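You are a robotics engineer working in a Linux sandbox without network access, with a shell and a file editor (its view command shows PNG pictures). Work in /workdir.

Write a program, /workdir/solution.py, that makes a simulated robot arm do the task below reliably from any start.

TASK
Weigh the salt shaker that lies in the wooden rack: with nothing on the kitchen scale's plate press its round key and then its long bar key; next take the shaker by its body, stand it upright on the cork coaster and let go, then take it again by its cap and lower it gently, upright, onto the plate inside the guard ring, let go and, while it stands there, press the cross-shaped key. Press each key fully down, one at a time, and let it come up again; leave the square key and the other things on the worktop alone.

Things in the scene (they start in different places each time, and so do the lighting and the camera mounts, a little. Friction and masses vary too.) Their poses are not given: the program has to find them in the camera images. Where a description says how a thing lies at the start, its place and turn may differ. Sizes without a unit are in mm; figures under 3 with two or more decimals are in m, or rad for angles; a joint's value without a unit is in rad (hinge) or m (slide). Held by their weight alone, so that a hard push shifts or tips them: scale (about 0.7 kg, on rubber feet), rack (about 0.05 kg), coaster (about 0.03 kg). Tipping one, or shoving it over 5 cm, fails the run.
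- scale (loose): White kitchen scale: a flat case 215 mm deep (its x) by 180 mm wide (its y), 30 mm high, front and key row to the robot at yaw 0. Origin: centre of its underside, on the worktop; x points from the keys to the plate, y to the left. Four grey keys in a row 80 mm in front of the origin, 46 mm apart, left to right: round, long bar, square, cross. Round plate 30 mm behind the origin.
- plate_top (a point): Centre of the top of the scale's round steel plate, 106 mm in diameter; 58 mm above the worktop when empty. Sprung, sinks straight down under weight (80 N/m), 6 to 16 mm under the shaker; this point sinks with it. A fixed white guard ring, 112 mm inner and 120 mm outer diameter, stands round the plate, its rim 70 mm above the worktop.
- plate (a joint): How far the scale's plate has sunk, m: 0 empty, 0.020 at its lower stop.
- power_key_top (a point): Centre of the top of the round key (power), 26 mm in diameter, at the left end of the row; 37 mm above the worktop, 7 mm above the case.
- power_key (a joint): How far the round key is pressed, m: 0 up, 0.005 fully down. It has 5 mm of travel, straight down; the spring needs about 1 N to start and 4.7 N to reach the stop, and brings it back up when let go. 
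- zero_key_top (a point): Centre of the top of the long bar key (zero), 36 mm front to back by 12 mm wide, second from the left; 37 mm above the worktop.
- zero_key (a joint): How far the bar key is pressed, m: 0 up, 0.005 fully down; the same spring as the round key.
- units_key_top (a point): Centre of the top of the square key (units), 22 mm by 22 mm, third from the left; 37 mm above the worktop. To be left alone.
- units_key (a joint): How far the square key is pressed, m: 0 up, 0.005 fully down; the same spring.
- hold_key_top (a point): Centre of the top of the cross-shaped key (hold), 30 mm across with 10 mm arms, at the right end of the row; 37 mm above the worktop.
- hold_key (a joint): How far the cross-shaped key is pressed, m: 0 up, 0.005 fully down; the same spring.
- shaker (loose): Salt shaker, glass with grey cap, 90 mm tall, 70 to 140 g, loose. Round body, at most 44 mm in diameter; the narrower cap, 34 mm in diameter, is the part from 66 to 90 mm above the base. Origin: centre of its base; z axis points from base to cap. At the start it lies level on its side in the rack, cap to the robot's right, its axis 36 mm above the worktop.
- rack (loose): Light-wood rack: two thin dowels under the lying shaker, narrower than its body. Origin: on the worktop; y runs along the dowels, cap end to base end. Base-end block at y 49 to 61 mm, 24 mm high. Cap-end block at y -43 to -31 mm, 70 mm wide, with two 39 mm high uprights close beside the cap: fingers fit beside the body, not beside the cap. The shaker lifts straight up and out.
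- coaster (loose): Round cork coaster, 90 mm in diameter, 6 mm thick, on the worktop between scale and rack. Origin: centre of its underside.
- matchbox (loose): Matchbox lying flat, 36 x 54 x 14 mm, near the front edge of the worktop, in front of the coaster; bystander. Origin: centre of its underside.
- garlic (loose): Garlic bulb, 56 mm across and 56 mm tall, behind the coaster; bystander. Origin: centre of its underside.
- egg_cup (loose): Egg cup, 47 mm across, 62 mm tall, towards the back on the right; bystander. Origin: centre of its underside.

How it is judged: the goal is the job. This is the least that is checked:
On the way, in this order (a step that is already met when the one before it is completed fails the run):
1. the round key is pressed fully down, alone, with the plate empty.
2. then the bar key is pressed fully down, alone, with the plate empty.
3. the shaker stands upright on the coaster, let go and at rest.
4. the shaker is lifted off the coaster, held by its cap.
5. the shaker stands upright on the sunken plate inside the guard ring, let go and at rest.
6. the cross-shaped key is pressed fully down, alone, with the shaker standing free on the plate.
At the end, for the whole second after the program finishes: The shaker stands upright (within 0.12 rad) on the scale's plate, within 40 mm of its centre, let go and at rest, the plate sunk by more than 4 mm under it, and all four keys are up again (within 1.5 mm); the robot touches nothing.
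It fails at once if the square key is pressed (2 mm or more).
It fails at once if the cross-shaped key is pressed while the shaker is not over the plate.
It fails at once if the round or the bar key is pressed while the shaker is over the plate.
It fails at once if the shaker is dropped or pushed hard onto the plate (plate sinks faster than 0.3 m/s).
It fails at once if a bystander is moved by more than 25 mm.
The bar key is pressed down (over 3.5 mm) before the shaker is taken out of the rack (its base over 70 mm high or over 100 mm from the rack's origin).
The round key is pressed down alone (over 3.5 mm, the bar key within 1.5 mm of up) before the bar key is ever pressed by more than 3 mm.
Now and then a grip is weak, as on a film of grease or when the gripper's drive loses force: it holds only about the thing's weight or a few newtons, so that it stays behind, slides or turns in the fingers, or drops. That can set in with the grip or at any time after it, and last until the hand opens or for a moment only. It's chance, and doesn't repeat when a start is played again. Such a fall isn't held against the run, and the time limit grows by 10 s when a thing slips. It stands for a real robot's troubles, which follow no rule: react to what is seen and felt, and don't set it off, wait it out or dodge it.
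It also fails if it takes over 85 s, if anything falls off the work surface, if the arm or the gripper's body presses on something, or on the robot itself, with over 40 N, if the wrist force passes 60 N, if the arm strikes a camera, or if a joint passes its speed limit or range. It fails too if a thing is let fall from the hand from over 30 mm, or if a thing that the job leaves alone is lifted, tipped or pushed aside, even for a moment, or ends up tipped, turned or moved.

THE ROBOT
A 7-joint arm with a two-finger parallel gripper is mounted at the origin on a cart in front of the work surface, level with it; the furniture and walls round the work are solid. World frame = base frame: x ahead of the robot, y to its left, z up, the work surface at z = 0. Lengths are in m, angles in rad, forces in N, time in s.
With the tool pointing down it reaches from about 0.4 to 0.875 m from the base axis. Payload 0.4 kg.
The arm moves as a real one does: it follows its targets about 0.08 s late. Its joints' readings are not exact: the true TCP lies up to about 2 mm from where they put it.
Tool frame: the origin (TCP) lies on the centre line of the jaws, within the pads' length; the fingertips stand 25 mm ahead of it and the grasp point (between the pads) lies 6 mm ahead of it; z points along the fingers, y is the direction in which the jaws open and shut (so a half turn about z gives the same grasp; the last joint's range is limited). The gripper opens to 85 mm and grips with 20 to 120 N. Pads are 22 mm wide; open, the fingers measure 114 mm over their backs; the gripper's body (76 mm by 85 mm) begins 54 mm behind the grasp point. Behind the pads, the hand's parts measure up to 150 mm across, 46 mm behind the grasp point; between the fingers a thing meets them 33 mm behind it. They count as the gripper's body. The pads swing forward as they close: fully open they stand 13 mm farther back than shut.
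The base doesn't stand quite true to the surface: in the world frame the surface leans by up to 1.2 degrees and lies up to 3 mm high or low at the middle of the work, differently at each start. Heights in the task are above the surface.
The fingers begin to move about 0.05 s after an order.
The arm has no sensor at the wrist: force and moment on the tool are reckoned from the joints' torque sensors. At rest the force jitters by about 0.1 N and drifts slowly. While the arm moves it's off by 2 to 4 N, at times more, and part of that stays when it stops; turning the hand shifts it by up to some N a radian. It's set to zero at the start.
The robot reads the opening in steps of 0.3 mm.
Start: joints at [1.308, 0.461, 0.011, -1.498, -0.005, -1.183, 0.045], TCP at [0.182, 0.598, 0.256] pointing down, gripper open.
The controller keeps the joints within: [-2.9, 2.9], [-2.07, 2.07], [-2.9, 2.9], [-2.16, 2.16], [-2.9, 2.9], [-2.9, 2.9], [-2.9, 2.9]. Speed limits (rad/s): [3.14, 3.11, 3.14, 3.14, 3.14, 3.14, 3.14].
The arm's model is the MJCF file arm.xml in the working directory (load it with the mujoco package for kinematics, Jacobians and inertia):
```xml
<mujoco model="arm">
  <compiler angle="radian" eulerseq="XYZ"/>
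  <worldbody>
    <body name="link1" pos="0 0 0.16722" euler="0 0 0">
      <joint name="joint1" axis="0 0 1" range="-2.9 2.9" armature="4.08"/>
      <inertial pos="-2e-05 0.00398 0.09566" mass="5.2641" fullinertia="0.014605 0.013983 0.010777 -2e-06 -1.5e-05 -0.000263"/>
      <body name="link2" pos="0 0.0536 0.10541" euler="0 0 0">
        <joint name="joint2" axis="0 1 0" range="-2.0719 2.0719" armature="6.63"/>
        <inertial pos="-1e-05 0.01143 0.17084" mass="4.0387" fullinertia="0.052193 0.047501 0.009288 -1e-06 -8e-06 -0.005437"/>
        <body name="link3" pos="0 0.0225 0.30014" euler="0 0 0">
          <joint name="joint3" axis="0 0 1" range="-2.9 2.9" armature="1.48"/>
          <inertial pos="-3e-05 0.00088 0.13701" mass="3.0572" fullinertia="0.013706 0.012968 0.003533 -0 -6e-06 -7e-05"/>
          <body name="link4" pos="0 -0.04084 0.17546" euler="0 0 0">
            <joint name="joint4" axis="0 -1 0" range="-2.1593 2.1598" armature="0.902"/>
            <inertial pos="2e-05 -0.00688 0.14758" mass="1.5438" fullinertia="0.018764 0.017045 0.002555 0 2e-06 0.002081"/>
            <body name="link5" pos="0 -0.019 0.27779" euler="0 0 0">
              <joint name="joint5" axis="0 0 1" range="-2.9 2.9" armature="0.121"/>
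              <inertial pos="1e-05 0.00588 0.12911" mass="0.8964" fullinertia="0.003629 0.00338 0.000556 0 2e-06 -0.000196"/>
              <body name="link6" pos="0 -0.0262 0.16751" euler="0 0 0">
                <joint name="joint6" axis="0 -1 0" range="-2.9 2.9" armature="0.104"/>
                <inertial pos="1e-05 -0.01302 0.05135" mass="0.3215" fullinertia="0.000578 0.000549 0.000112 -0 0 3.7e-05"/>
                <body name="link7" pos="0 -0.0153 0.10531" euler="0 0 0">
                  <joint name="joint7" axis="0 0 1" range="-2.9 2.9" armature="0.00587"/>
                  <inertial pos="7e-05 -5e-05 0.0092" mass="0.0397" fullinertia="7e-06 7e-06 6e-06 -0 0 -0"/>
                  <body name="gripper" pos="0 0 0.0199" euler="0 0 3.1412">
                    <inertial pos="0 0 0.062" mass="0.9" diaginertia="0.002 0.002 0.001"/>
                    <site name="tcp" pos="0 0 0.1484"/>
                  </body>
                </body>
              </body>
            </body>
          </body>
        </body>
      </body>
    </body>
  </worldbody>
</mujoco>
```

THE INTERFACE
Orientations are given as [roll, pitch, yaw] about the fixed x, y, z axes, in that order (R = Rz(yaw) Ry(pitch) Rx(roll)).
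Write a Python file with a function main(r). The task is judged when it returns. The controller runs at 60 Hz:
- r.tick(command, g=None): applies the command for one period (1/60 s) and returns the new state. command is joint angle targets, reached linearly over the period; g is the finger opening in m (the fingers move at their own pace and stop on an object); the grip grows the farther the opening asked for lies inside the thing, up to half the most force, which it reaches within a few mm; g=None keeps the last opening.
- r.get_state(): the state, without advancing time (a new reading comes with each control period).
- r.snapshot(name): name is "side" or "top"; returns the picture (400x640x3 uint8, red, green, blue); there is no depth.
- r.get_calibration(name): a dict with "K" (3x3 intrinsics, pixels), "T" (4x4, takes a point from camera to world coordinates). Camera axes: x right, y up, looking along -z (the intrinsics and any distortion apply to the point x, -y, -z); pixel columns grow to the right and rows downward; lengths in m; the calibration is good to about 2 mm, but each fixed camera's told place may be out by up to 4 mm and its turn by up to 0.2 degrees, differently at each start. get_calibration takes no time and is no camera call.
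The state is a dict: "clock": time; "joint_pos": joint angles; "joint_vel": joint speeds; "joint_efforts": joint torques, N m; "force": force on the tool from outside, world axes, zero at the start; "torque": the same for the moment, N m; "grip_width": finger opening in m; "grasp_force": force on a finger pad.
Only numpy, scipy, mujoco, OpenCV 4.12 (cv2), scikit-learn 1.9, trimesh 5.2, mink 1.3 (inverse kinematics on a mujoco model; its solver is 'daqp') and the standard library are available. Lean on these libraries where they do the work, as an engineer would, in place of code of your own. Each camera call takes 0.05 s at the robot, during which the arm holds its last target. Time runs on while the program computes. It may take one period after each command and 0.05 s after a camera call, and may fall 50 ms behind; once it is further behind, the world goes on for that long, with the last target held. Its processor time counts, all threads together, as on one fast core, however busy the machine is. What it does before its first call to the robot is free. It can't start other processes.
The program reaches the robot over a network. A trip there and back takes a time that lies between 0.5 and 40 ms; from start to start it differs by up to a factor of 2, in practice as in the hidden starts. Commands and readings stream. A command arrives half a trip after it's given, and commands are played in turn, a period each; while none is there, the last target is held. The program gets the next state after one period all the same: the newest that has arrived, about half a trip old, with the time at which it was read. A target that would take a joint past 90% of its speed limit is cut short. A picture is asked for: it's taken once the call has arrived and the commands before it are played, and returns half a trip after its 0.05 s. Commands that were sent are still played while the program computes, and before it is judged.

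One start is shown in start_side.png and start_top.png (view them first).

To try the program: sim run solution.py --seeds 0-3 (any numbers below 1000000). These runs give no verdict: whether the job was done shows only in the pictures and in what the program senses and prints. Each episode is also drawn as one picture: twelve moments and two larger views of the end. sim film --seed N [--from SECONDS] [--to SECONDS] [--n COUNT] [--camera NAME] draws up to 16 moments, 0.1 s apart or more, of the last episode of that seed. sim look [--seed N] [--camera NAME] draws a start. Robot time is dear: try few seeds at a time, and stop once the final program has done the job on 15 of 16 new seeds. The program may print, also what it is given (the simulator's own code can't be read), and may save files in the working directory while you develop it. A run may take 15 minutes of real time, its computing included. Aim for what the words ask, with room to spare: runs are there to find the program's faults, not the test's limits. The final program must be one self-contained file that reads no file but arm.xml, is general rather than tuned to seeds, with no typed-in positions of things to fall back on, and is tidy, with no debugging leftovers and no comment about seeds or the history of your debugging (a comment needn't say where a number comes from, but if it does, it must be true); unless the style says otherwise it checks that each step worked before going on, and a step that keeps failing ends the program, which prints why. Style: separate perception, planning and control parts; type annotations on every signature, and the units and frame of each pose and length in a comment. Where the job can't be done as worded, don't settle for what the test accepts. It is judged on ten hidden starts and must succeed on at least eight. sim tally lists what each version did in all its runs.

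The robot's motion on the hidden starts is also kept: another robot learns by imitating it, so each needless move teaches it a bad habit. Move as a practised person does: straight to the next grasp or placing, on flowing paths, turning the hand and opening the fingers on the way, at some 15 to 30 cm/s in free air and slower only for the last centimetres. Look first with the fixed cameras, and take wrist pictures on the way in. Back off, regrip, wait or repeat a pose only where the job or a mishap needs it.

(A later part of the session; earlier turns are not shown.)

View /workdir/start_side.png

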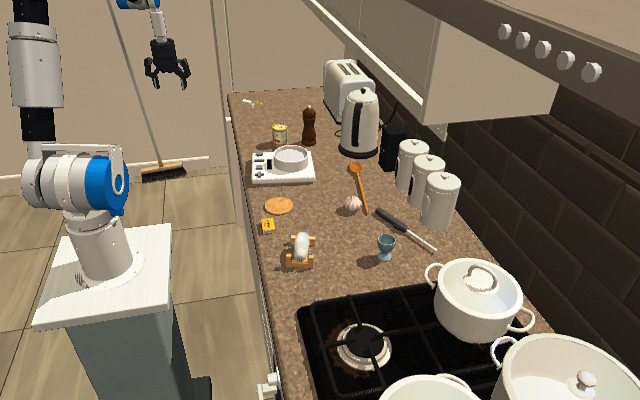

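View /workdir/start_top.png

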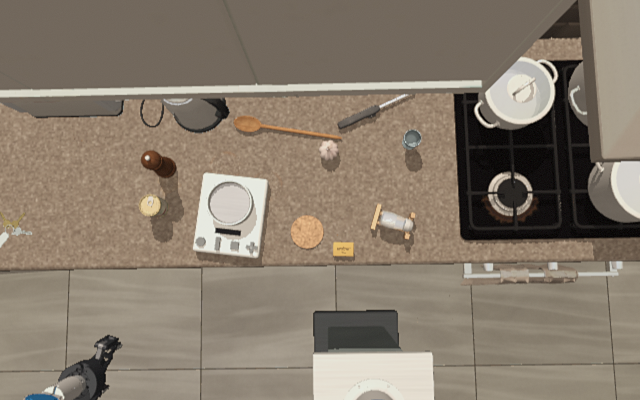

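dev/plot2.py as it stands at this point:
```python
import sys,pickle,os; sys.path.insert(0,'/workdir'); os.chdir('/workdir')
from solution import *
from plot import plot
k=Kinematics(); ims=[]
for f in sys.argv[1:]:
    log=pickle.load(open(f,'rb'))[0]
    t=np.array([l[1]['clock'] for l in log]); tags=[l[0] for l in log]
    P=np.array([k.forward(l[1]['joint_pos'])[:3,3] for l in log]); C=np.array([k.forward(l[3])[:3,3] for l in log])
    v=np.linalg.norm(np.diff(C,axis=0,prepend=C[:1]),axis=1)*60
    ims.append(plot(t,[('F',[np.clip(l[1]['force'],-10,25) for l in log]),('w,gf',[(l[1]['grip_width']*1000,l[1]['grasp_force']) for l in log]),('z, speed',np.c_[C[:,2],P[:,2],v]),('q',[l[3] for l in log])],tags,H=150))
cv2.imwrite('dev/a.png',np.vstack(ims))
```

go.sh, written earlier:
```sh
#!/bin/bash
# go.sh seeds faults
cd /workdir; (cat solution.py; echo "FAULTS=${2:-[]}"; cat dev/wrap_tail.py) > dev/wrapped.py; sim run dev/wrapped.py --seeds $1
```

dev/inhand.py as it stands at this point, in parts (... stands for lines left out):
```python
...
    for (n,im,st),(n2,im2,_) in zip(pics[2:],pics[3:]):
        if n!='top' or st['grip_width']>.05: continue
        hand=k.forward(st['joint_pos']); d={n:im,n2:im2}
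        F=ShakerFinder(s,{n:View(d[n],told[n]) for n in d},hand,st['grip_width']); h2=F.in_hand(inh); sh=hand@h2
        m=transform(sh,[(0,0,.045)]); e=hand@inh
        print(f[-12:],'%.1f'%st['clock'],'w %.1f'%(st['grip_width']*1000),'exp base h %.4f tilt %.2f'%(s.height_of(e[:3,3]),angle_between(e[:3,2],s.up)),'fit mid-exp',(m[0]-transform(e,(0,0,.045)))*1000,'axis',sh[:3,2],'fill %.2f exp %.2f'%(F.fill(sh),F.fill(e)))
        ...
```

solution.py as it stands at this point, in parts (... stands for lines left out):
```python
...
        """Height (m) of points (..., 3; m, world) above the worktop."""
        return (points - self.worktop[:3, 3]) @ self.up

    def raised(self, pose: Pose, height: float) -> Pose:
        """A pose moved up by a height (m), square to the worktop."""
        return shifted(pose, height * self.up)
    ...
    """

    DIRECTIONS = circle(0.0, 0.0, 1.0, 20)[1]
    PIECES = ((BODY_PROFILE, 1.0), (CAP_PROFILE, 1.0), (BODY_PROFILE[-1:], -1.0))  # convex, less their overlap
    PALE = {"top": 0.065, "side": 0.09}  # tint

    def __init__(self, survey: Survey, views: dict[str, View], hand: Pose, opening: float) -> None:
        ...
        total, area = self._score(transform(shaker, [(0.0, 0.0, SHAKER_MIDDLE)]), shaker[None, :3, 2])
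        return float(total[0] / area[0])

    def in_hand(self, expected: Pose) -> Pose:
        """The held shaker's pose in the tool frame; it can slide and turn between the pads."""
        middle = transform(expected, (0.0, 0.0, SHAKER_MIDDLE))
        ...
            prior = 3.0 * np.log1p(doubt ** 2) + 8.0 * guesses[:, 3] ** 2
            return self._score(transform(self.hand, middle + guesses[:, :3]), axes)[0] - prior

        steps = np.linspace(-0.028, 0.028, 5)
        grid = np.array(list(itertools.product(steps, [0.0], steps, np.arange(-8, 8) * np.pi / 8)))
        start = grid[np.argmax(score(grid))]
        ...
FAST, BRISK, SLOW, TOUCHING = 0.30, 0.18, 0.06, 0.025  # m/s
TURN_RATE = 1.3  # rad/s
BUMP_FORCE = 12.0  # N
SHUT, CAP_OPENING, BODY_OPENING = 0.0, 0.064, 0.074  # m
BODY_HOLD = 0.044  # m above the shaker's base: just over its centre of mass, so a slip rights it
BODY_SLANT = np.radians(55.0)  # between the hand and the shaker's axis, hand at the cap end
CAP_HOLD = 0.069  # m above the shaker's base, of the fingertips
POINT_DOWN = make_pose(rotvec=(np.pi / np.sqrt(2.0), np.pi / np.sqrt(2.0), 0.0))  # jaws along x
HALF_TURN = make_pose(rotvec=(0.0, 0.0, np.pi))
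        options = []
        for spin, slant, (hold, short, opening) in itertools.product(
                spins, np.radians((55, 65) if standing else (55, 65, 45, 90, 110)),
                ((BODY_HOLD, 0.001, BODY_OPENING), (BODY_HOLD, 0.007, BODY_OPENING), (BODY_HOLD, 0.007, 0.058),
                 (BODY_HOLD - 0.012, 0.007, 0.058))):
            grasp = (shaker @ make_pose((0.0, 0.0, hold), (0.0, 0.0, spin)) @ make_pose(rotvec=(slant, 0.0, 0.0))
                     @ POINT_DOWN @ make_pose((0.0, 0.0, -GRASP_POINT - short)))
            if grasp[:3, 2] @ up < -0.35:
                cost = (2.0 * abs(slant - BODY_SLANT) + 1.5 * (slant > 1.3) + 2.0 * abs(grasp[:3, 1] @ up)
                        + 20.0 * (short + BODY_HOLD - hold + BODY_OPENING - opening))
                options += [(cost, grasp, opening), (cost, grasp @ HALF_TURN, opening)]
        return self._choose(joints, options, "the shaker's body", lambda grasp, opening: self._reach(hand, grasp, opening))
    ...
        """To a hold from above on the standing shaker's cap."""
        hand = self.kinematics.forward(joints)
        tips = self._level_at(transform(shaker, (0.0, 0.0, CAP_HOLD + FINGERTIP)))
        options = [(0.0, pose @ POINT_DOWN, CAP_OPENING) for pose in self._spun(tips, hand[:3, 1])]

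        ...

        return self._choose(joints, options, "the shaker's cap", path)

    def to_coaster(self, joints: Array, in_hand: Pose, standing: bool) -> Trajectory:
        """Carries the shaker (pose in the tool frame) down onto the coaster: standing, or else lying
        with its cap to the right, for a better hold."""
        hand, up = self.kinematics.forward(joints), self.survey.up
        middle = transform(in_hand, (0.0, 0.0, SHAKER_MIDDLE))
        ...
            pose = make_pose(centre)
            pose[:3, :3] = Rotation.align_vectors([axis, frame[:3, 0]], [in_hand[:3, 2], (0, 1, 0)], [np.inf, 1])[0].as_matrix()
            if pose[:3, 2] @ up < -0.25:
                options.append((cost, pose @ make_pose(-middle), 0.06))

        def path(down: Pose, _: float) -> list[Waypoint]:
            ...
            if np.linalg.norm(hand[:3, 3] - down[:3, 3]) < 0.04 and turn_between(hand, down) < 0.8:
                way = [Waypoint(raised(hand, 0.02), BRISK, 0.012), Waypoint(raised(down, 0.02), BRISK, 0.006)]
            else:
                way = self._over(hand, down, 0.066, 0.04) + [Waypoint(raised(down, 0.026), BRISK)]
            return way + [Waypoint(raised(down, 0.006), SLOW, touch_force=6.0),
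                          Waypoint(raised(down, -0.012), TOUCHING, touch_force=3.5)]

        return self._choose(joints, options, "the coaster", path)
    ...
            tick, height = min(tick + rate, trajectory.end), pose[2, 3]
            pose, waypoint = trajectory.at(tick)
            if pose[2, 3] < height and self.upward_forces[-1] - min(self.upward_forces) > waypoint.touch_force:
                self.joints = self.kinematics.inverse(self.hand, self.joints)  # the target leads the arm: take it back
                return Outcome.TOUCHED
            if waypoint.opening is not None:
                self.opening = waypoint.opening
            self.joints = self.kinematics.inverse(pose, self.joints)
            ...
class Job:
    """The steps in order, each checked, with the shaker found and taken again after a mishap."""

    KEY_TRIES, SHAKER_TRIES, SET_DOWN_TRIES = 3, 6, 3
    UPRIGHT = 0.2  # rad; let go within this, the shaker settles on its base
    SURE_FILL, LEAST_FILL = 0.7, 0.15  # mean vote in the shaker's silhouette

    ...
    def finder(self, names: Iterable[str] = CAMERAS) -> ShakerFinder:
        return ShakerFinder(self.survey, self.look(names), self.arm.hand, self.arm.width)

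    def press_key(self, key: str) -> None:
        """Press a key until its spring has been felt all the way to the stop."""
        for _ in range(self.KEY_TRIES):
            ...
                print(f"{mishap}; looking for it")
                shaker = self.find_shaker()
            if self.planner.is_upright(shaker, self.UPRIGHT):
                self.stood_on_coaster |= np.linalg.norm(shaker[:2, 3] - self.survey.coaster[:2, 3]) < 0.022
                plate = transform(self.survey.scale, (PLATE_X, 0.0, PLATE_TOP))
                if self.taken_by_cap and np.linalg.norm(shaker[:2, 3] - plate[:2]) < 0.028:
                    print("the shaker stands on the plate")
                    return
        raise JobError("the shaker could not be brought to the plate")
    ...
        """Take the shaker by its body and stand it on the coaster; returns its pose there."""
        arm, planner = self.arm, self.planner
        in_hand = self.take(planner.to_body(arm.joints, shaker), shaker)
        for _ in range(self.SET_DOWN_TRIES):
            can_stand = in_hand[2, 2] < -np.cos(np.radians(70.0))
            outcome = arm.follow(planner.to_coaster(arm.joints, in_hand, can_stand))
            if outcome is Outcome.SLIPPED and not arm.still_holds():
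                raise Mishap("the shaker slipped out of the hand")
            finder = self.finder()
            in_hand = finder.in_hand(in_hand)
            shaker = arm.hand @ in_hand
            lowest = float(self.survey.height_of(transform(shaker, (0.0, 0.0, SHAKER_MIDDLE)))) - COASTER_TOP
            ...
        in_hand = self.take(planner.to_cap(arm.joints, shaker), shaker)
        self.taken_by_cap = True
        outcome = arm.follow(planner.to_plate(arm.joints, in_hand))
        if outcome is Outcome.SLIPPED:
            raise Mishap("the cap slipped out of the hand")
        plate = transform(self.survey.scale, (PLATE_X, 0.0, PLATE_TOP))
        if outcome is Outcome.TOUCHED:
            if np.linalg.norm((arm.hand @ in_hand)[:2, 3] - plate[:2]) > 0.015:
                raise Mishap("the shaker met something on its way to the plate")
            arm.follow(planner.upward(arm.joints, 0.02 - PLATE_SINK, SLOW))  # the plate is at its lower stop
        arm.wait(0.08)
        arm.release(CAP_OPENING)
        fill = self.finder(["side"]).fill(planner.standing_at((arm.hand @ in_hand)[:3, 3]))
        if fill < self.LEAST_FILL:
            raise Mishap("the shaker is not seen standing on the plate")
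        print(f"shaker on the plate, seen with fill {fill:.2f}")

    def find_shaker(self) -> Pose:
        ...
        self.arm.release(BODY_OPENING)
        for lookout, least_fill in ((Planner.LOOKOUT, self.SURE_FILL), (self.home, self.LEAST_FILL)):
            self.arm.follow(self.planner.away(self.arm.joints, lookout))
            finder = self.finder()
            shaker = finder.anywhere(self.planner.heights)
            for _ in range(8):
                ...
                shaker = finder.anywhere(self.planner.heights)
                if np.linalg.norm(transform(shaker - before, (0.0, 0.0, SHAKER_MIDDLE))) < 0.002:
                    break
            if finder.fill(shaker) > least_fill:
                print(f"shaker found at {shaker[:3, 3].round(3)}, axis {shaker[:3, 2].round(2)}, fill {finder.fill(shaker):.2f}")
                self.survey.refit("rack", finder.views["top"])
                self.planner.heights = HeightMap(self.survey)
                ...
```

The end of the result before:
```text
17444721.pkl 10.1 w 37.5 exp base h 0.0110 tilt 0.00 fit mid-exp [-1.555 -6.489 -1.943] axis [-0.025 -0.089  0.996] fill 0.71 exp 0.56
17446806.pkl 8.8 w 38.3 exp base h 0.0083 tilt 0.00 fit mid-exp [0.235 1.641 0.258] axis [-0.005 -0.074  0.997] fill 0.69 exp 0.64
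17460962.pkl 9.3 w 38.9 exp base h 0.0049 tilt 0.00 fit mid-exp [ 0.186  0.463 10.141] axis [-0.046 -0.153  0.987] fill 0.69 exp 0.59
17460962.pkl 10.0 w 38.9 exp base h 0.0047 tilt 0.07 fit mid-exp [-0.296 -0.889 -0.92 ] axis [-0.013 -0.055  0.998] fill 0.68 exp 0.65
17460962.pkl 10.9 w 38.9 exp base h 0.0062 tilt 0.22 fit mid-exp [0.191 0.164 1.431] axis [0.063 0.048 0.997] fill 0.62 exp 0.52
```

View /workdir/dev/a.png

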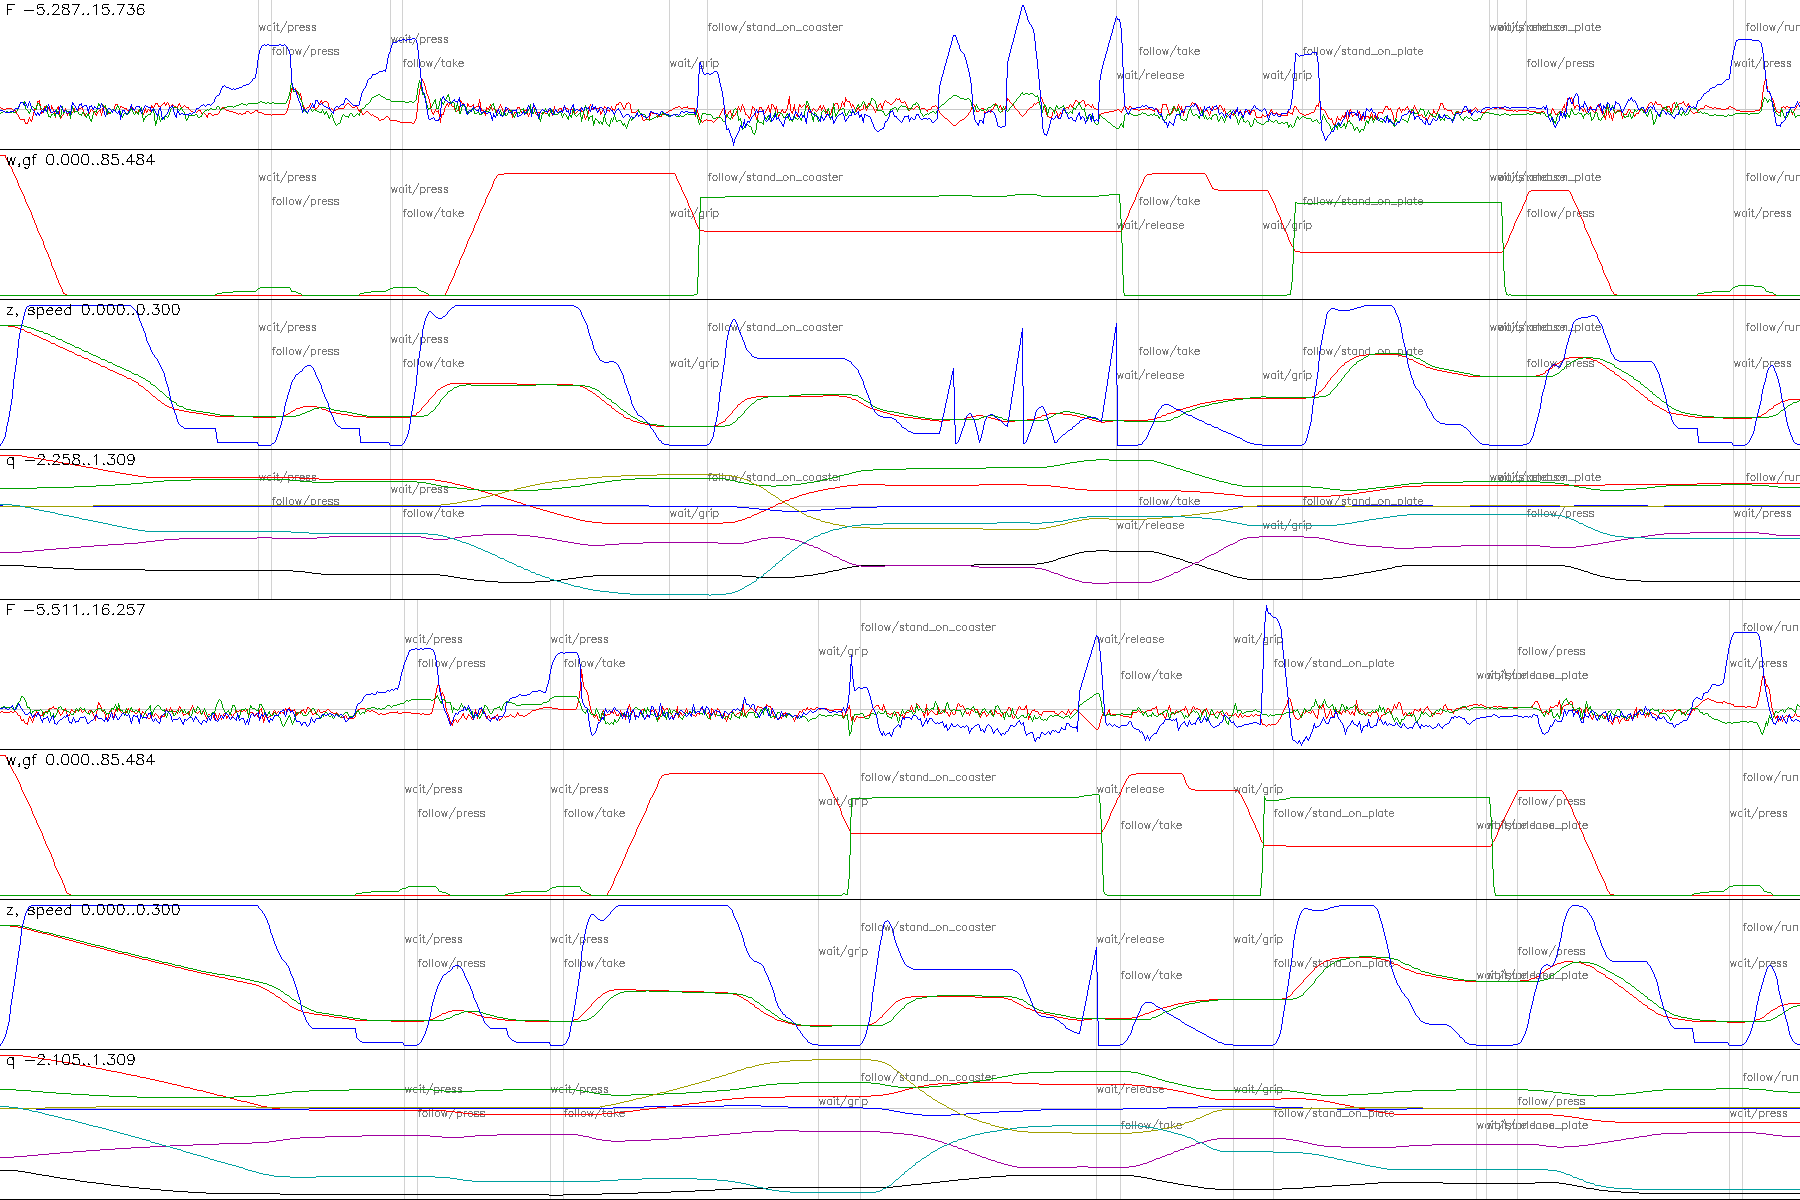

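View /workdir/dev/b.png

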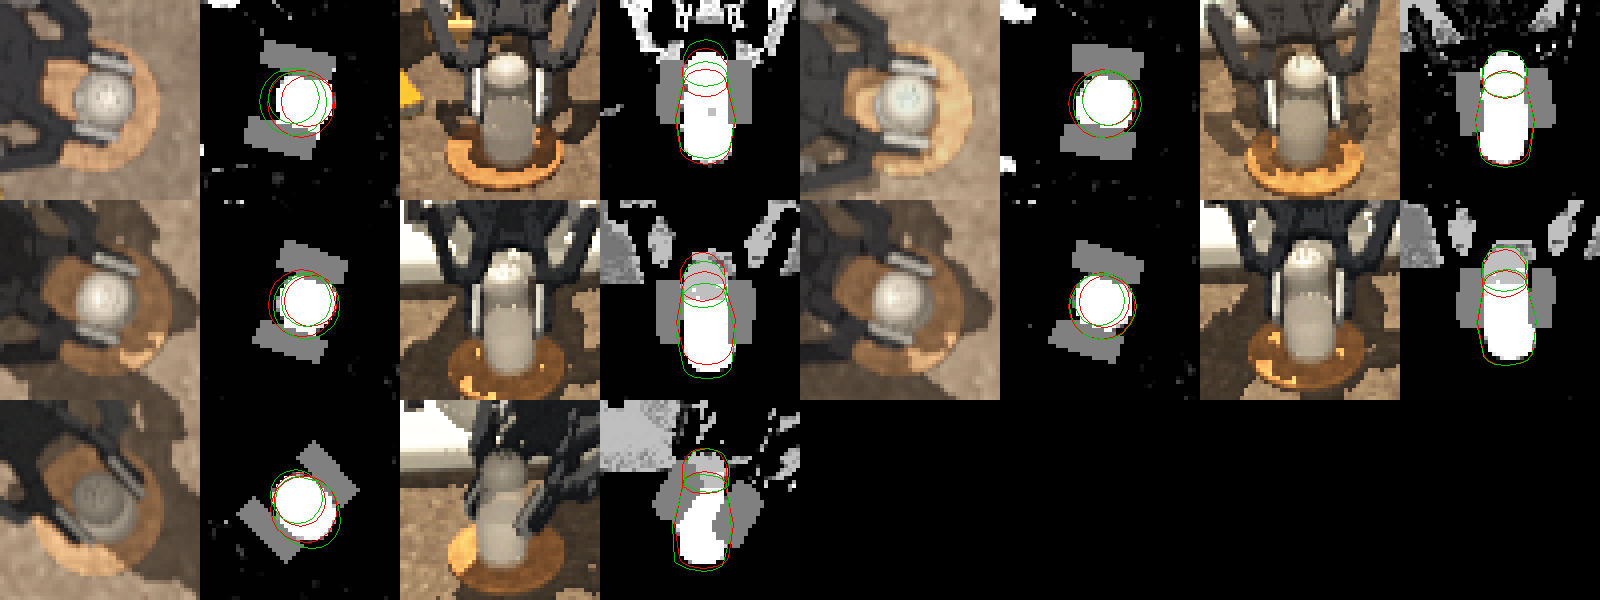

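```bash
cd /workdir; python - <<'E'
s=open('solution.py').read()
def rep(a,b,n=1):
    global s
    assert s.count(a)>=1,a
    s=s.replace(a,b)
rep("BODY_HOLD = 0.044  # m above the shaker's base: just over its centre of mass, so a slip rights it","BODY_HOLD = 0.034  # m above the shaker's base: the pads span its belly and its centre of mass")
rep("SHUT, CAP_OPENING, BODY_OPENING = 0.0, 0.064, 0.074  # m","SHUT, NARROW, OPEN = 0.0, 0.058, 0.072  # m, openings")
rep('''((BODY_HOLD, 0.001, BODY_OPENING), (BODY_HOLD, 0.007, BODY_OPENING), (BODY_HOLD, 0.007, 0.058),
                 (BODY_HOLD - 0.012, 0.007, 0.058))''','''((BODY_HOLD, 0.002, OPEN), (BODY_HOLD, 0.007, OPEN), (BODY_HOLD, 0.007, NARROW),
                 (BODY_HOLD + 0.01, 0.007, NARROW))''')
rep("short + BODY_HOLD - hold + BODY_OPENING","short + hold - BODY_HOLD + OPEN")
rep("arm.release(CAP_OPENING)","arm.release(NARROW)")
rep("CAP_OPENING","OPEN"); rep("BODY_OPENING","OPEN")
rep("make_pose(-middle), 0.06))","make_pose(-middle), NARROW))")
rep("raised(down, -0.012), TOUCHING","raised(down, -0.010), TOUCHING")
rep("take it back\n","take it back\n                self._tick()\n")
rep('''    PIECES = ((BODY_PROFILE, 1.0), (CAP_PROFILE, 1.0), (BODY_PROFILE[-1:], -1.0))  # convex, less their overlap
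''','''    SALT = BODY_PROFILE - [(-0.002, 0.0015), (0.0, 0.0015), (0.0, 0.0005)]  # m; the clear glass round it hardly shows
    PIECES = ((SALT, 1.0), (CAP_PROFILE, 1.0), (SALT[-1:], -1.0))  # convex, less their overlap
''')
a=s.index("    def in_hand(");b=s.index("        steps = np.linspace(-0.028")
s=s[:a]+'''    def in_hand(self, expected: Pose, floor: float | None) -> Pose:
        """The held shaker's pose in the tool frame, given the one expected; it can slide and turn
        between the pads. floor: height (m above the worktop) of what it is felt to rest on, if anything."""
        middle = transform(expected, (0.0, 0.0, SHAKER_MIDDLE))
        turn = np.arctan2(expected[0, 2], expected[2, 2])

        def score(guesses: Array) -> Array:  # offset x, y, z (m) and turn about y (rad), tool frame
            turns = turn + guesses[:, 3]
            axes = np.column_stack([np.sin(turns), np.zeros_like(turns), np.cos(turns)]) @ self.hand[:3, :3].T
            middles = transform(self.hand, middle + guesses[:, :3])
            doubt = np.sum((guesses[:, :3] / 0.003) ** 2, axis=1)
            prior = 3.0 * np.log1p(doubt) + 5.0 * np.log1p((guesses[:, 3] / 0.08) ** 2) + 5.0 * guesses[:, 3] ** 2
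            if floor is not None:
                prior += 8.0 * np.log1p(((self.survey.lowest_of(middles, axes) - floor) / 0.003) ** 2)
            return self._score(middles, axes)[0] - prior

'''+s[b:]
rep('''    def raised(self''','''    def lowest_of(self, middles: Array, axes: Array) -> Array:
        """Height (m) above the worktop of the shaker's lowest point, for its middles (..., 3; m) and
        unit axes in the world frame."""
        heights, radii = SHAKER_PROFILE.T
        rise = np.clip(axes @ self.up, -1.0, 1.0)[..., None]
        return self.height_of(middles) + np.min((heights - SHAKER_MIDDLE) * rise - radii * np.sqrt(1.0 - rise ** 2), axis=-1)

    def raised(self''')
a=s.index("            finder = self.finder()\n            in_hand");b=s.index("                arm.release(OPEN)\n                self.stood")
s=s[:a]+'''            touched = outcome is Outcome.TOUCHED
            if touched and not can_stand:
                raise Mishap("the shaker was laid down for a better hold")
            in_hand = self.finder().in_hand(in_hand, COASTER_TOP if touched else None)
            shaker = arm.hand @ in_hand
            gap = self.survey.lowest_of(transform(shaker, (0.0, 0.0, SHAKER_MIDDLE)), shaker[:3, 2]) - COASTER_TOP
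            if (touched or gap < 0.008) and self.over_coaster(shaker) and planner.is_upright(shaker, self.UPRIGHT):
'''+s[b:]
rep("self.stood_on_coaster |= np.linalg.norm(shaker[:2, 3] - self.survey.coaster[:2, 3]) < 0.022","self.stood_on_coaster |= self.over_coaster(shaker)")
rep('''    def press_key(self''','''    def over_coaster(self, shaker: Pose) -> bool:
        """Whether the whole of the shaker's base is over the coaster."""
        return bool(np.linalg.norm(shaker[:2, 3] - self.survey.coaster[:2, 3]) < COASTER_RADIUS - BODY_RADIUS)

    def press_key(self''')
rep("UPRIGHT = 0.2 ","UPRIGHT = 0.22 ")
open('solution.py','w').write(s)
E
sed -i 's/F.in_hand(inh)/F.in_hand(inh,COASTER_TOP)/' dev/inhand.py; python dev/inhand.py dev/log/r*.pkl; mkdir -p dev/log/old; mv dev/log/r*.pkl dev/log/old; dev/go.sh 5-10
```

```text
17444721.pkl 10.1 w 37.5 exp base h 0.0110 tilt 0.00 fit mid-exp [-1.664 -6.97  -3.792] axis [-0.017 -0.054  0.998] fill 0.80 exp 0.60
17446806.pkl 8.8 w 38.3 exp base h 0.0083 tilt 0.00 fit mid-exp [ 0.206  1.477 -0.892] axis [-0.003 -0.06   0.998] fill 0.80 exp 0.75
17460962.pkl 9.3 w 38.9 exp base h 0.0049 tilt 0.00 fit mid-exp [-0.12  -0.368 -0.007] axis [-0.013 -0.053  0.998] fill 0.73 exp 0.70
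17460962.pkl 10.0 w 38.9 exp base h 0.0047 tilt 0.07 fit mid-exp [-0.218 -0.677  0.897] axis [0.007 0.008 1.   ] fill 0.76 exp 0.74
17460962.pkl 10.9 w 38.9 exp base h 0.0062 tilt 0.22 fit mid-exp [-0.157 -0.157  1.471] axis [0.098 0.081 0.992] fill 0.69 exp 0.63
seed 5: ran (18.09 s, 0.08 s of it while the program computed)
  peaks (forces smoothed over 0.04 s; joint_speed as a share of its limit): {'wrist_N': 13.33, 'joint_speed': 0.65}
  printed:
    round key pressed, 4.5 mm of travel felt
    bar key pressed, 5.2 mm of travel felt
    shaker on the coaster, let go at 0.01 rad of tilt
    shaker on the plate, seen with fill 0.40
    cross key pressed, 4.8 mm of travel felt
    done
    dev/log/r9217602804.pkl
seed 6: ran (16.94 s, 0.08 s of it while the program computed)
  peaks (forces smoothed over 0.04 s; joint_speed as a share of its limit): {'wrist_N': 10.65, 'joint_speed': 0.69}
  printed:
    round key pressed, 5.2 mm of travel felt
    bar key pressed, 4.9 mm of travel felt
    shaker on the coaster, let go at 0.01 rad of tilt
    shaker on the plate, seen with fill 0.44
    cross key pressed, 4.7 mm of travel felt
    done
    dev/log/r9217599411.pkl
seed 7: ran (17.02 s, 0.09 s of it while the program computed)
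  peaks (forces smoothed over 0.04 s; joint_speed as a share of its limit): {'wrist_N': 12.38, 'joint_speed': 0.69}
  printed:
    round key pressed, 4.9 mm of travel felt
    bar key pressed, 4.8 mm of travel felt
    shaker on the coaster, let go at 0.04 rad of tilt
    shaker on the plate, seen with fill 0.39
    cross key pressed, 5.1 mm of travel felt
    done
    dev/log/r9217605569.pkl
seed 8: ran (16.89 s, 0.07 s of it while the program computed)
  peaks (forces smoothed over 0.04 s; joint_speed as a share of its limit): {'wrist_N': 10.19, 'joint_speed': 0.68}
  printed:
    round key pressed, 4.8 mm of travel felt
    bar key pressed, 4.7 mm of travel felt
    shaker on the coaster, let go at 0.02 rad of tilt
    shaker on the plate, seen with fill 0.53
    cross key pressed, 4.8 mm of travel felt
    done
    dev/log/r9217608455.pkl
seed 9: ran (23.25 s, 0.27 s of it while the program computed)
  peaks (forces smoothed over 0.04 s; joint_speed as a share of its limit): {'wrist_N': 17.49, 'joint_speed': 0.62}
  printed:
    round key pressed, 5.0 mm of travel felt
    bar key pressed, 4.7 mm of travel felt
    shaker on the coaster, let go at 0.03 rad of tilt
    the cap slipped out of the hand; looking for it
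    shaker found at [0.55  0.115 0.01 ], axis [-0.08 -0.01  1.  ], fill 0.89
    shaker on the plate, seen with fill 0.64
    cross key pressed, 4.6 mm of travel felt
    done
    dev/log/r9217693039.pkl
seed 10: ran (18.22 s, 0.1 s of it while the program computed)
  peaks (forces smoothed over 0.04 s; joint_speed as a share of its limit): {'wrist_N': 11.88, 'joint_speed': 0.68}
  printed:
    round key pressed, 4.9 mm of travel felt
    bar key pressed, 4.9 mm of travel felt
    shaker on the coaster, let go at 0.04 rad of tilt
    shaker on the plate, seen with fill 0.44
    cross key pressed, 5.1 mm of travel felt
    done
    dev/log/r9217648686.pkl
seed 5 drawn, picture: /workdir/pics/film_23_5.png
seed 6 drawn, picture: /workdir/pics/film_23_6.png
seed 7 drawn, picture: /workdir/pics/film_23_7.png
seed 8 drawn, picture: /workdir/pics/film_23_8.png
seed 9 drawn, picture: /workdir/pics/film_23_9.png
seed 10 drawn, picture: /workdir/pics/film_23_10.png
6 run
```

```bash
cd /workdir; python dev/plot2.py dev/log/r9217693039.pkl dev/log/r9217648686.pkl; python dev/inhand.py dev/log/r*.pkl; python - <<'E'
import pickle,numpy as np,glob
for f in glob.glob('/workdir/dev/log/r*.pkl'):
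    log=pickle.load(open(f,'rb'))[0]
    print(f[-14:],[ (round(min(x)*1000,1),round(max(x)*1000,1),round(min(y))) for x,y in [([l[1]['grip_width'] for l in log if l[0]==t],[l[1]['grasp_force'] for l in log if l[0]==t]) for t in ('follow/stand_on_coaster','follow/stand_on_plate')]])
log=pickle.load(open('/workdir/dev/log/r9217693039.pkl','rb'))[0]
i=[l[0] for l in log].index('follow/stand_on_plate')
for l in log[i-10:i+40:2]: print(l[0],'%.2f %.1f %.1f'%(l[1]['clock'],l[1]['grip_width']*1000,l[1]['grasp_force']),l[1]['force'].round(1))
E
```

View /workdir/dev/a.png

View /workdir/pics/film_23_9.png

```text
17599411.pkl 9.1 w 40.0 exp base h 0.0068 tilt 0.00 fit mid-exp [-0.214 -1.692 -2.748] axis [0.006 0.011 1.   ] fill 0.79 exp 0.73
17602804.pkl 10.2 w 40.0 exp base h 0.0069 tilt 0.00 fit mid-exp [-1.031 -3.05   1.517] axis [-0.005 -0.033  0.999] fill 0.77 exp 0.71
17605569.pkl 9.1 w 40.0 exp base h 0.0053 tilt 0.00 fit mid-exp [-0.093 -1.11   1.925] axis [-0.001 -0.06   0.998] fill 0.69 exp 0.66
17608455.pkl 9.0 w 39.8 exp base h 0.0094 tilt 0.00 fit mid-exp [-0.122 -3.772 -3.374] axis [ 0.002 -0.012  1.   ] fill 0.77 exp 0.69
17648686.pkl 10.2 w 40.0 exp base h 0.0048 tilt 0.00 fit mid-exp [0.204 0.695 2.771] axis [-0.001 -0.039  0.999] fill 0.83 exp 0.80
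17693039.pkl 10.2 w 40.0 exp base h 0.0054 tilt 0.00 fit mid-exp [-0.81  -3.036  2.291] axis [-0.001 -0.029  1.   ] fill 0.82 exp 0.77
9217602804.pkl [(40.0, 40.0, 60), (29.8, 30.1, 58)]
9217693039.pkl [(40.0, 40.0, 60), (10.2, 31.2, 0)]
9217608455.pkl [(39.8, 40.0, 60), (30.1, 30.1, 59)]
9217599411.pkl [(40.0, 40.0, 60), (30.4, 30.4, 59)]
9217648686.pkl [(40.0, 40.0, 60), (30.1, 30.1, 58)]
9217605569.pkl [(40.0, 40.0, 60), (30.1, 30.1, 58)]
wait/grip 11.84 42.6 0.0 [-0.7 -0.8 -1.9]
wait/grip 11.88 37.5 0.0 [-0.7 -1.  -1.7]
wait/grip 11.91 32.7 7.2 [-1.3 -1.3  0.6]
wait/grip 11.94 30.1 58.2 [ 0.2 -1.1  9.8]
wait/grip 11.97 29.8 58.4 [-0.4 -1.3  8.8]
follow/stand_on_plate 12.01 29.8 58.4 [-0.3 -1.3  8.7]
follow/stand_on_plate 12.04 29.8 58.4 [-0.3 -1.3  8.4]
follow/stand_on_plate 12.07 29.8 58.5 [ 0.4 -1.3  7.6]
follow/stand_on_plate 12.11 29.5 60.7 [ 1.4 -1.3  2.3]
follow/stand_on_plate 12.14 29.5 61.2 [ 1.2 -1.   2.9]
follow/stand_on_plate 12.18 29.8 49.4 [ 2.3 -0.7  1.1]
follow/stand_on_plate 12.21 31.0 14.6 [ 0.6 -0.3 -2.2]
follow/stand_on_plate 12.24 31.2 3.3 [ 0.7  0.1 -3.4]
follow/stand_on_plate 12.28 28.1 1.8 [-0.3 -0.5 -2.1]
follow/stand_on_plate 12.31 22.7 0.0 [-1.3 -0.3 -2.7]
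follow/stand_on_plate 12.34 17.6 0.0 [-1.3  0.2 -1.1]
follow/stand_on_plate 12.38 12.2 0.0 [-0.5  0.7 -0.3]
follow/stand_on_plate 12.41 10.2 0.0 [-1.2 -0.6  0.4]
wait/release 12.44 9.9 0.0 [ 0.6 -0.7  0.8]
wait/release 12.47 10.5 0.0 [-0.1 -0.1  1.5]
wait/release 12.51 14.8 0.0 [-0.2 -1.6  0.3]
wait/release 12.54 19.6 0.0 [ 0.  -1.6 -0.8]
wait/release 12.57 24.4 0.0 [ 0.  -0.9 -0.9]
wait/release 12.61 29.5 0.0 [-0.  -0.6 -1.2]
follow/find_shaker 12.64 34.6 0.0 [ 0.1 -0.6 -0.7]
```

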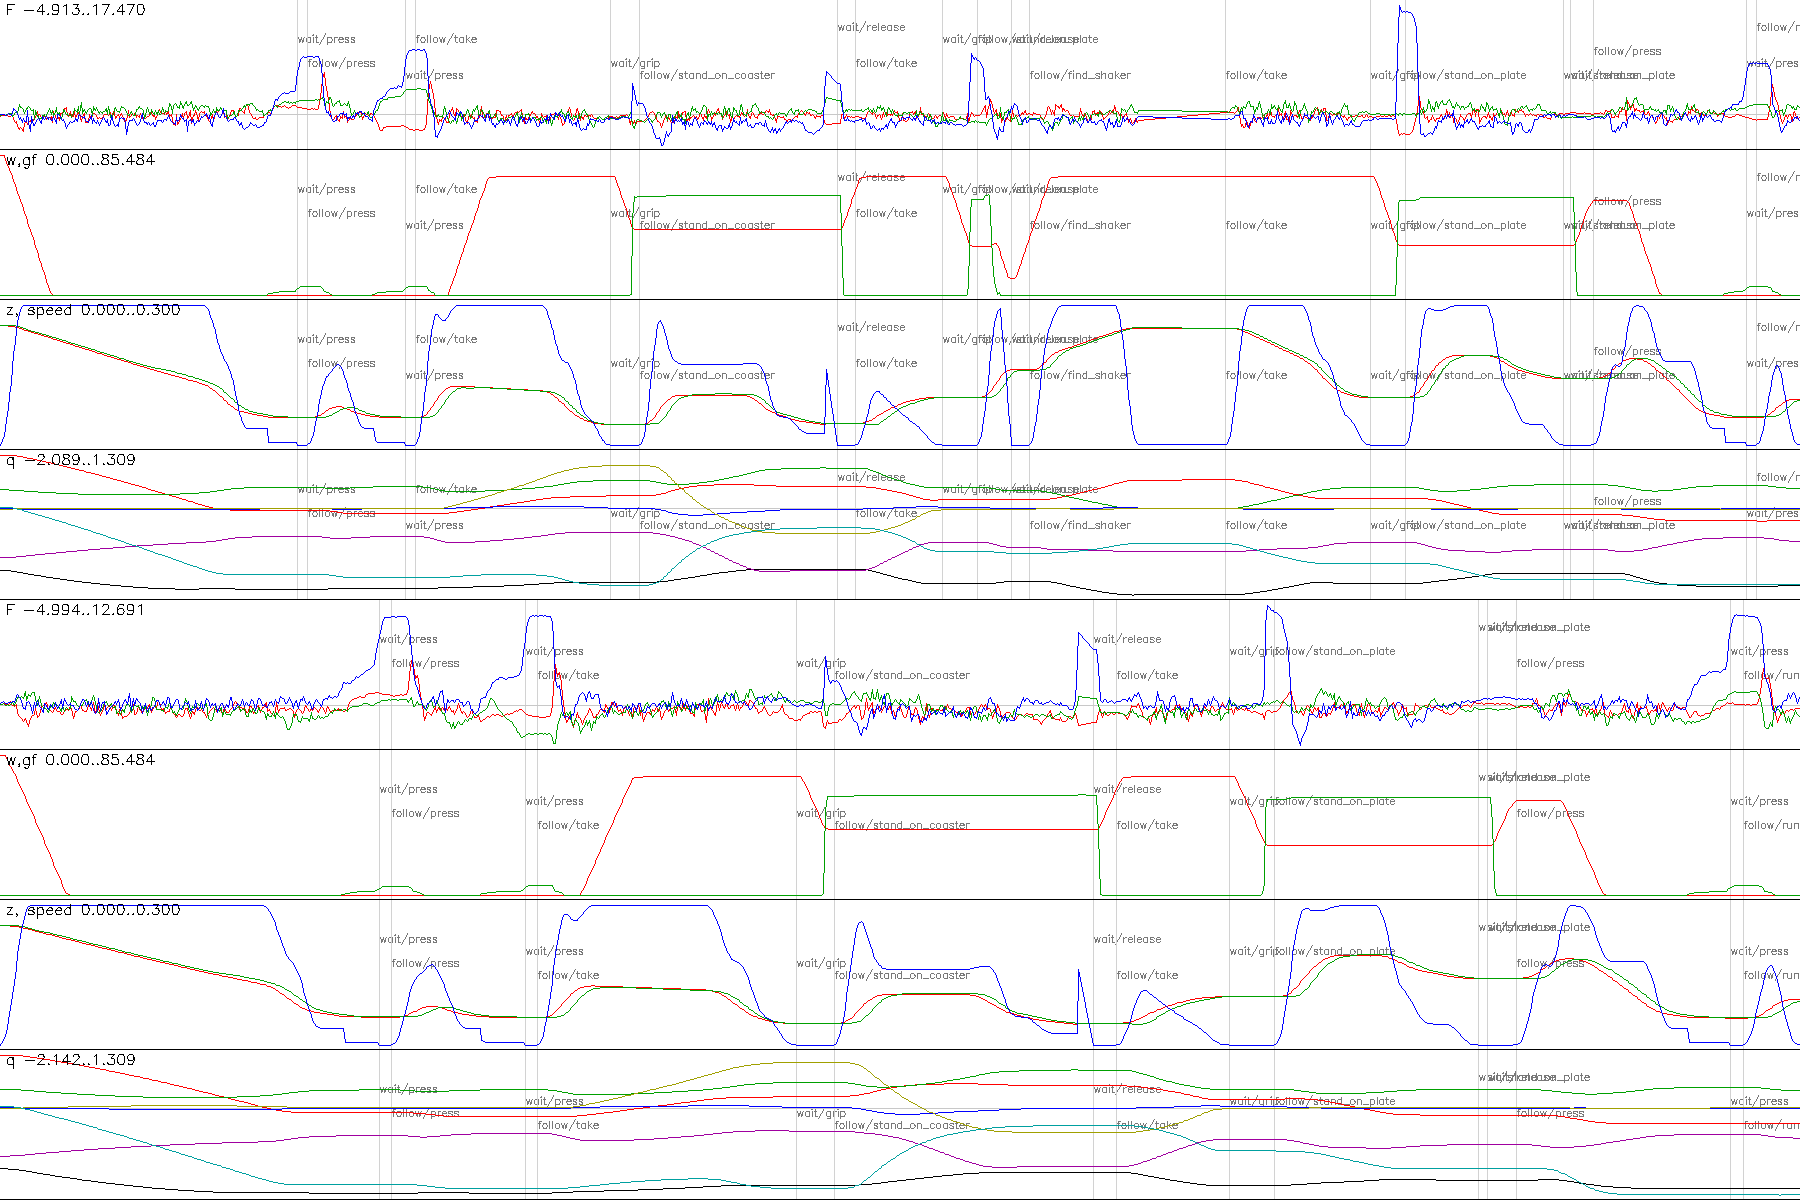

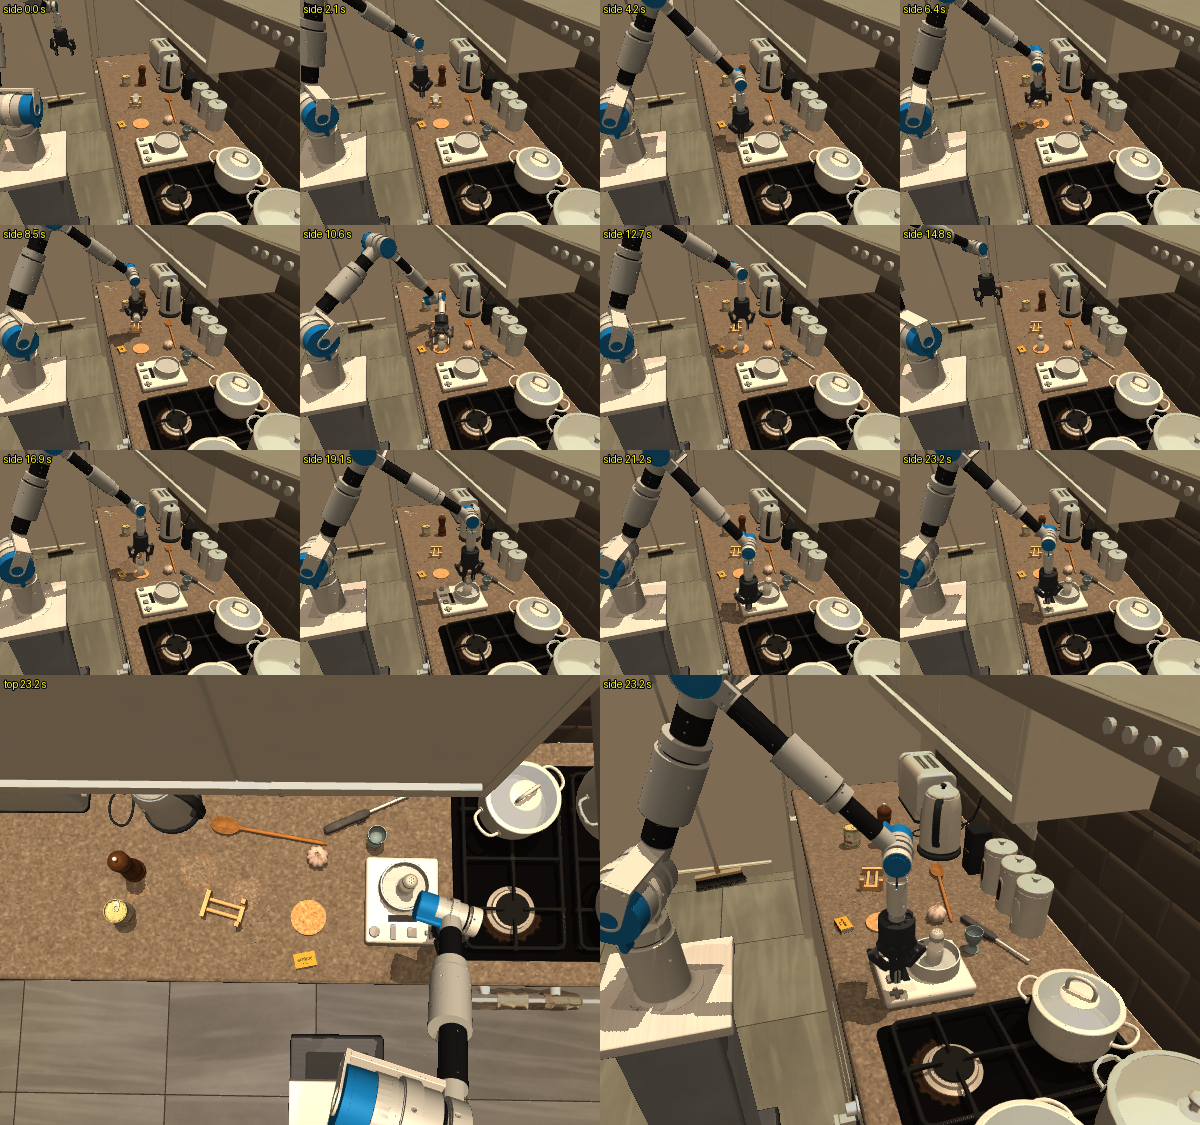

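```bash
cd /workdir; python - <<'E'
s=open('solution.py').read()
def rep(a,b,n=1):
    global s
    assert s.count(a)>=1,a
    s=s.replace(a,b)
rep("CAP_HOLD = 0.069","CAP_HOLD = 0.070")
rep('''in_hand: Pose, standing: bool) -> Trajectory:
        """Carries the shaker (pose in the tool frame) down onto the coaster: standing, or else lying
        with its cap to the right, for a better hold."""''','''in_hand: Pose, standing: bool, doubt: float) -> Trajectory:
        """Carries the shaker (pose in the tool frame) down onto the coaster: standing, or else lying
        with its cap to the right, for a better hold. It goes slowly for the last stretch of doubt (m)."""''')
rep("self._over(hand, down, 0.066, 0.04) + [Waypoint(raised(down, 0.026), BRISK)]","self._over(hand, down, 0.066, doubt + 0.015) + [Waypoint(raised(down, doubt), BRISK)]")
rep('''        for _ in range(self.SET_DOWN_TRIES):
            can_stand''','''        for attempt in range(self.SET_DOWN_TRIES):
            can_stand''')
rep("in_hand, can_stand))","in_hand, can_stand, 0.05 if attempt else 0.03))")
rep('''            touched = outcome is Outcome.TOUCHED
            if touched and not can_stand:
                raise Mishap("the shaker was laid down for a better hold")
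''','''            if outcome is not Outcome.SLIPPED and not can_stand:
                raise Mishap("the shaker was laid down for a better hold")
            touched = outcome is Outcome.TOUCHED
''')
rep('''        if outcome is Outcome.SLIPPED:
            raise Mishap("the cap slipped out of the hand")
        plate = transform(self.survey.scale, (PLATE_X, 0.0, PLATE_TOP))
        if outcome is Outcome.TOUCHED:
            if np.linalg.norm((arm.hand @ in_hand)[:2, 3] - plate[:2]) > 0.015:
''','''        while outcome is Outcome.SLIPPED:
            if not arm.still_holds():
                raise Mishap("the cap slipped out of the hand")
            in_hand = shifted(in_hand, (0.0, 0.0, 0.01))  # now held by the dome
            outcome = arm.follow(planner.to_plate(arm.joints, in_hand))
        if outcome is Outcome.TOUCHED:
            if not self.over_plate(arm.hand @ in_hand):
''')
rep('''                plate = transform(self.survey.scale, (PLATE_X, 0.0, PLATE_TOP))
                if self.taken_by_cap and np.linalg.norm(shaker[:2, 3] - plate[:2]) < 0.028:
''','''                if self.taken_by_cap and self.over_plate(shaker):
''')
rep('''    def press_key(self''','''    def over_plate(self, shaker: Pose) -> bool:
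        """Whether the shaker's base is over the plate, well inside the guard ring."""
        offset = transform(np.linalg.inv(self.survey.scale), shaker[:3, 3])[:2] - (PLATE_X, 0.0)
        return bool(np.linalg.norm(offset) < RING_INNER - BODY_RADIUS - 0.006)

    def press_key(self''')
a=s.index("            finder = self.finder()\n            shaker = finder.anywhere");b=s.index("            if finder.fill(shaker) > least_fill")
s=s[:a]+'''            finder = self.finder()
            for _ in range(self.LOOK_TRIES):
                shaker = finder.anywhere(self.planner.heights)
                fill, finder = finder.fill(shaker), self.finder()
                if finder.fill(shaker) > fill - 0.04:  # it has stopped rolling
                    break
'''+s[b:]
rep("if finder.fill(shaker) > least_fill","if fill > least_fill"); rep("fill {finder.fill(shaker):.2f}","fill {fill:.2f}")
rep("KEY_TRIES, SHAKER_TRIES, SET_DOWN_TRIES = 3, 6, 3","KEY_TRIES, SHAKER_TRIES, SET_DOWN_TRIES, LOOK_TRIES = 3, 6, 3, 12")
open('solution.py','w').write(s)
E
mv dev/log/r*.pkl dev/log/old
dev/go.sh 20-22 "[(1,1.15,.3,.012)]";  dev/go.sh 23-25 "[(1,0.7,.14,.0048)]"
```

```text
seed 20: ran (23.79 s, 0.14 s of it while the program computed)
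  peaks (forces smoothed over 0.04 s; joint_speed as a share of its limit): {'wrist_N': 11.59, 'joint_speed': 0.67}
  printed:
    round key pressed, 4.8 mm of travel felt
    bar key pressed, 4.9 mm of travel felt
    FAULT 0 8.77
    the shaker slipped out of the hand; looking for it
    shaker found at [0.551 0.223 0.028], axis [ 0.47 -0.86 -0.2 ], fill 0.98
    shaker on the coaster, let go at 0.10 rad of tilt
    shaker on the plate, seen with fill 0.45
    cross key pressed, 4.8 mm of travel felt
    done
    dev/log/r9217871460.pkl
seed 21: ran (23.38 s, 0.14 s of it while the program computed)
  peaks (forces smoothed over 0.04 s; joint_speed as a share of its limit): {'wrist_N': 11.17, 'joint_speed': 0.71}
  printed:
    round key pressed, 5.2 mm of travel felt
    bar key pressed, 5.0 mm of travel felt
    FAULT 0 7.68
    the shaker slipped out of the hand; looking for it
    shaker found at [0.474 0.018 0.03 ], axis [-0.05 -1.   -0.08], fill 1.00
    shaker on the coaster, let go at 0.01 rad of tilt
    shaker on the plate, seen with fill 0.55
    cross key pressed, 5.0 mm of travel felt
    done
    dev/log/r9217873612.pkl
seed 22: ran (23.47 s)
  peaks (forces smoothed over 0.04 s; joint_speed as a share of its limit): {'wrist_N': 11.09, 'joint_speed': 0.59}
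  printed:
    round key pressed, 4.8 mm of travel felt
    bar key pressed, 5.2 mm of travel felt
    FAULT 0 8.47
    the shaker slipped out of the hand; looking for it
    shaker found at [0.567 0.219 0.028], axis [-0.07 -1.   -0.05], fill 1.00
    shaker on the coaster, let go at 0.03 rad of tilt
    shaker on the plate, seen with fill 0.43
    cross key pressed, 4.8 mm of travel felt
    done
    dev/log/r9217876567.pkl
seed 20 drawn, picture: /workdir/pics/film_26_20.png
seed 21 drawn, picture: /workdir/pics/film_26_21.png
seed 22 drawn, picture: /workdir/pics/film_26_22.png
3 run
seed 23: ran (34.64 s, 0.2 s of it while the program computed)
  peaks (forces smoothed over 0.04 s; joint_speed as a share of its limit): {'wrist_N': 38.06, 'joint_speed': 0.77}
  printed:
    round key pressed, 4.7 mm of travel felt
    bar key pressed, 5.1 mm of travel felt
    FAULT 0 8.4
    the shaker slipped out of the hand; looking for it
    shaker found at [0.588 0.335 0.038], axis [-0.34 -0.93 -0.14], fill 0.98
    the hand met something on its way to the shaker; looking for it
    shaker found at [0.588 0.337 0.036], axis [-0.28 -0.96 -0.02], fill 1.00
    the shaker has moved in the hand, 0.03 rad of tilt
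    the shaker has moved in the hand, 0.06 rad of tilt
    the shaker has moved in the hand, 0.11 rad of tilt
    the shaker will not stay upright in the hand; looking for it
    shaker found at [0.569 0.135 0.027], axis [ 0.62  0.78 -0.08], fill 0.99
    shaker on the coaster, let go at 0.07 rad of tilt
    shaker on the plate, seen with fill 0.62
    cross key pressed, 4.8 mm of travel felt
    done
    dev/log/r9218042766.pkl
seed 24: ran (23.22 s, 0.14 s of it while the program computed)
  peaks (forces smoothed over 0.04 s; joint_speed as a share of its limit): {'wrist_N': 12.01, 'joint_speed': 0.84}
  printed:
    round key pressed, 5.0 mm of travel felt
    bar key pressed, 5.4 mm of travel felt
    FAULT 0 8.37
    the shaker slipped out of the hand; looking for it
    shaker found at [0.501 0.359 0.028], axis [-0.33 -0.94  0.02], fill 0.97
    shaker on the coaster, let go at 0.04 rad of tilt
    shaker on the plate, seen with fill 0.25
    cross key pressed, 5.2 mm of travel felt
    done
    dev/log/r9218006781.pkl
seed 25: ran (28.11 s, 0.12 s of it while the program computed)
  peaks (forces smoothed over 0.04 s; joint_speed as a share of its limit): {'wrist_N': 13.0, 'joint_speed': 0.69}
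  printed:
    round key pressed, 5.0 mm of travel felt
    bar key pressed, 5.2 mm of travel felt
    FAULT 0 7.33
    the shaker slipped out of the hand; looking for it
    shaker found at [ 0.582 -0.051  0.051], axis [ 0.14 -0.96 -0.24], fill 0.95
    shaker on the coaster, let go at 0.11 rad of tilt
    the cap slipped out of the hand; looking for it
    shaker found at [0.578 0.118 0.006], axis [-0.09  0.08  0.99], fill 0.90
    shaker on the plate, seen with fill 0.63
    cross key pressed, 4.8 mm of travel felt
    done
    dev/log/r9218050650.pkl
seed 23 drawn, picture: /workdir/pics/film_29_23.png
seed 24 drawn, picture: /workdir/pics/film_29_24.png
seed 25 drawn, picture: /workdir/pics/film_29_25.png
3 run
```

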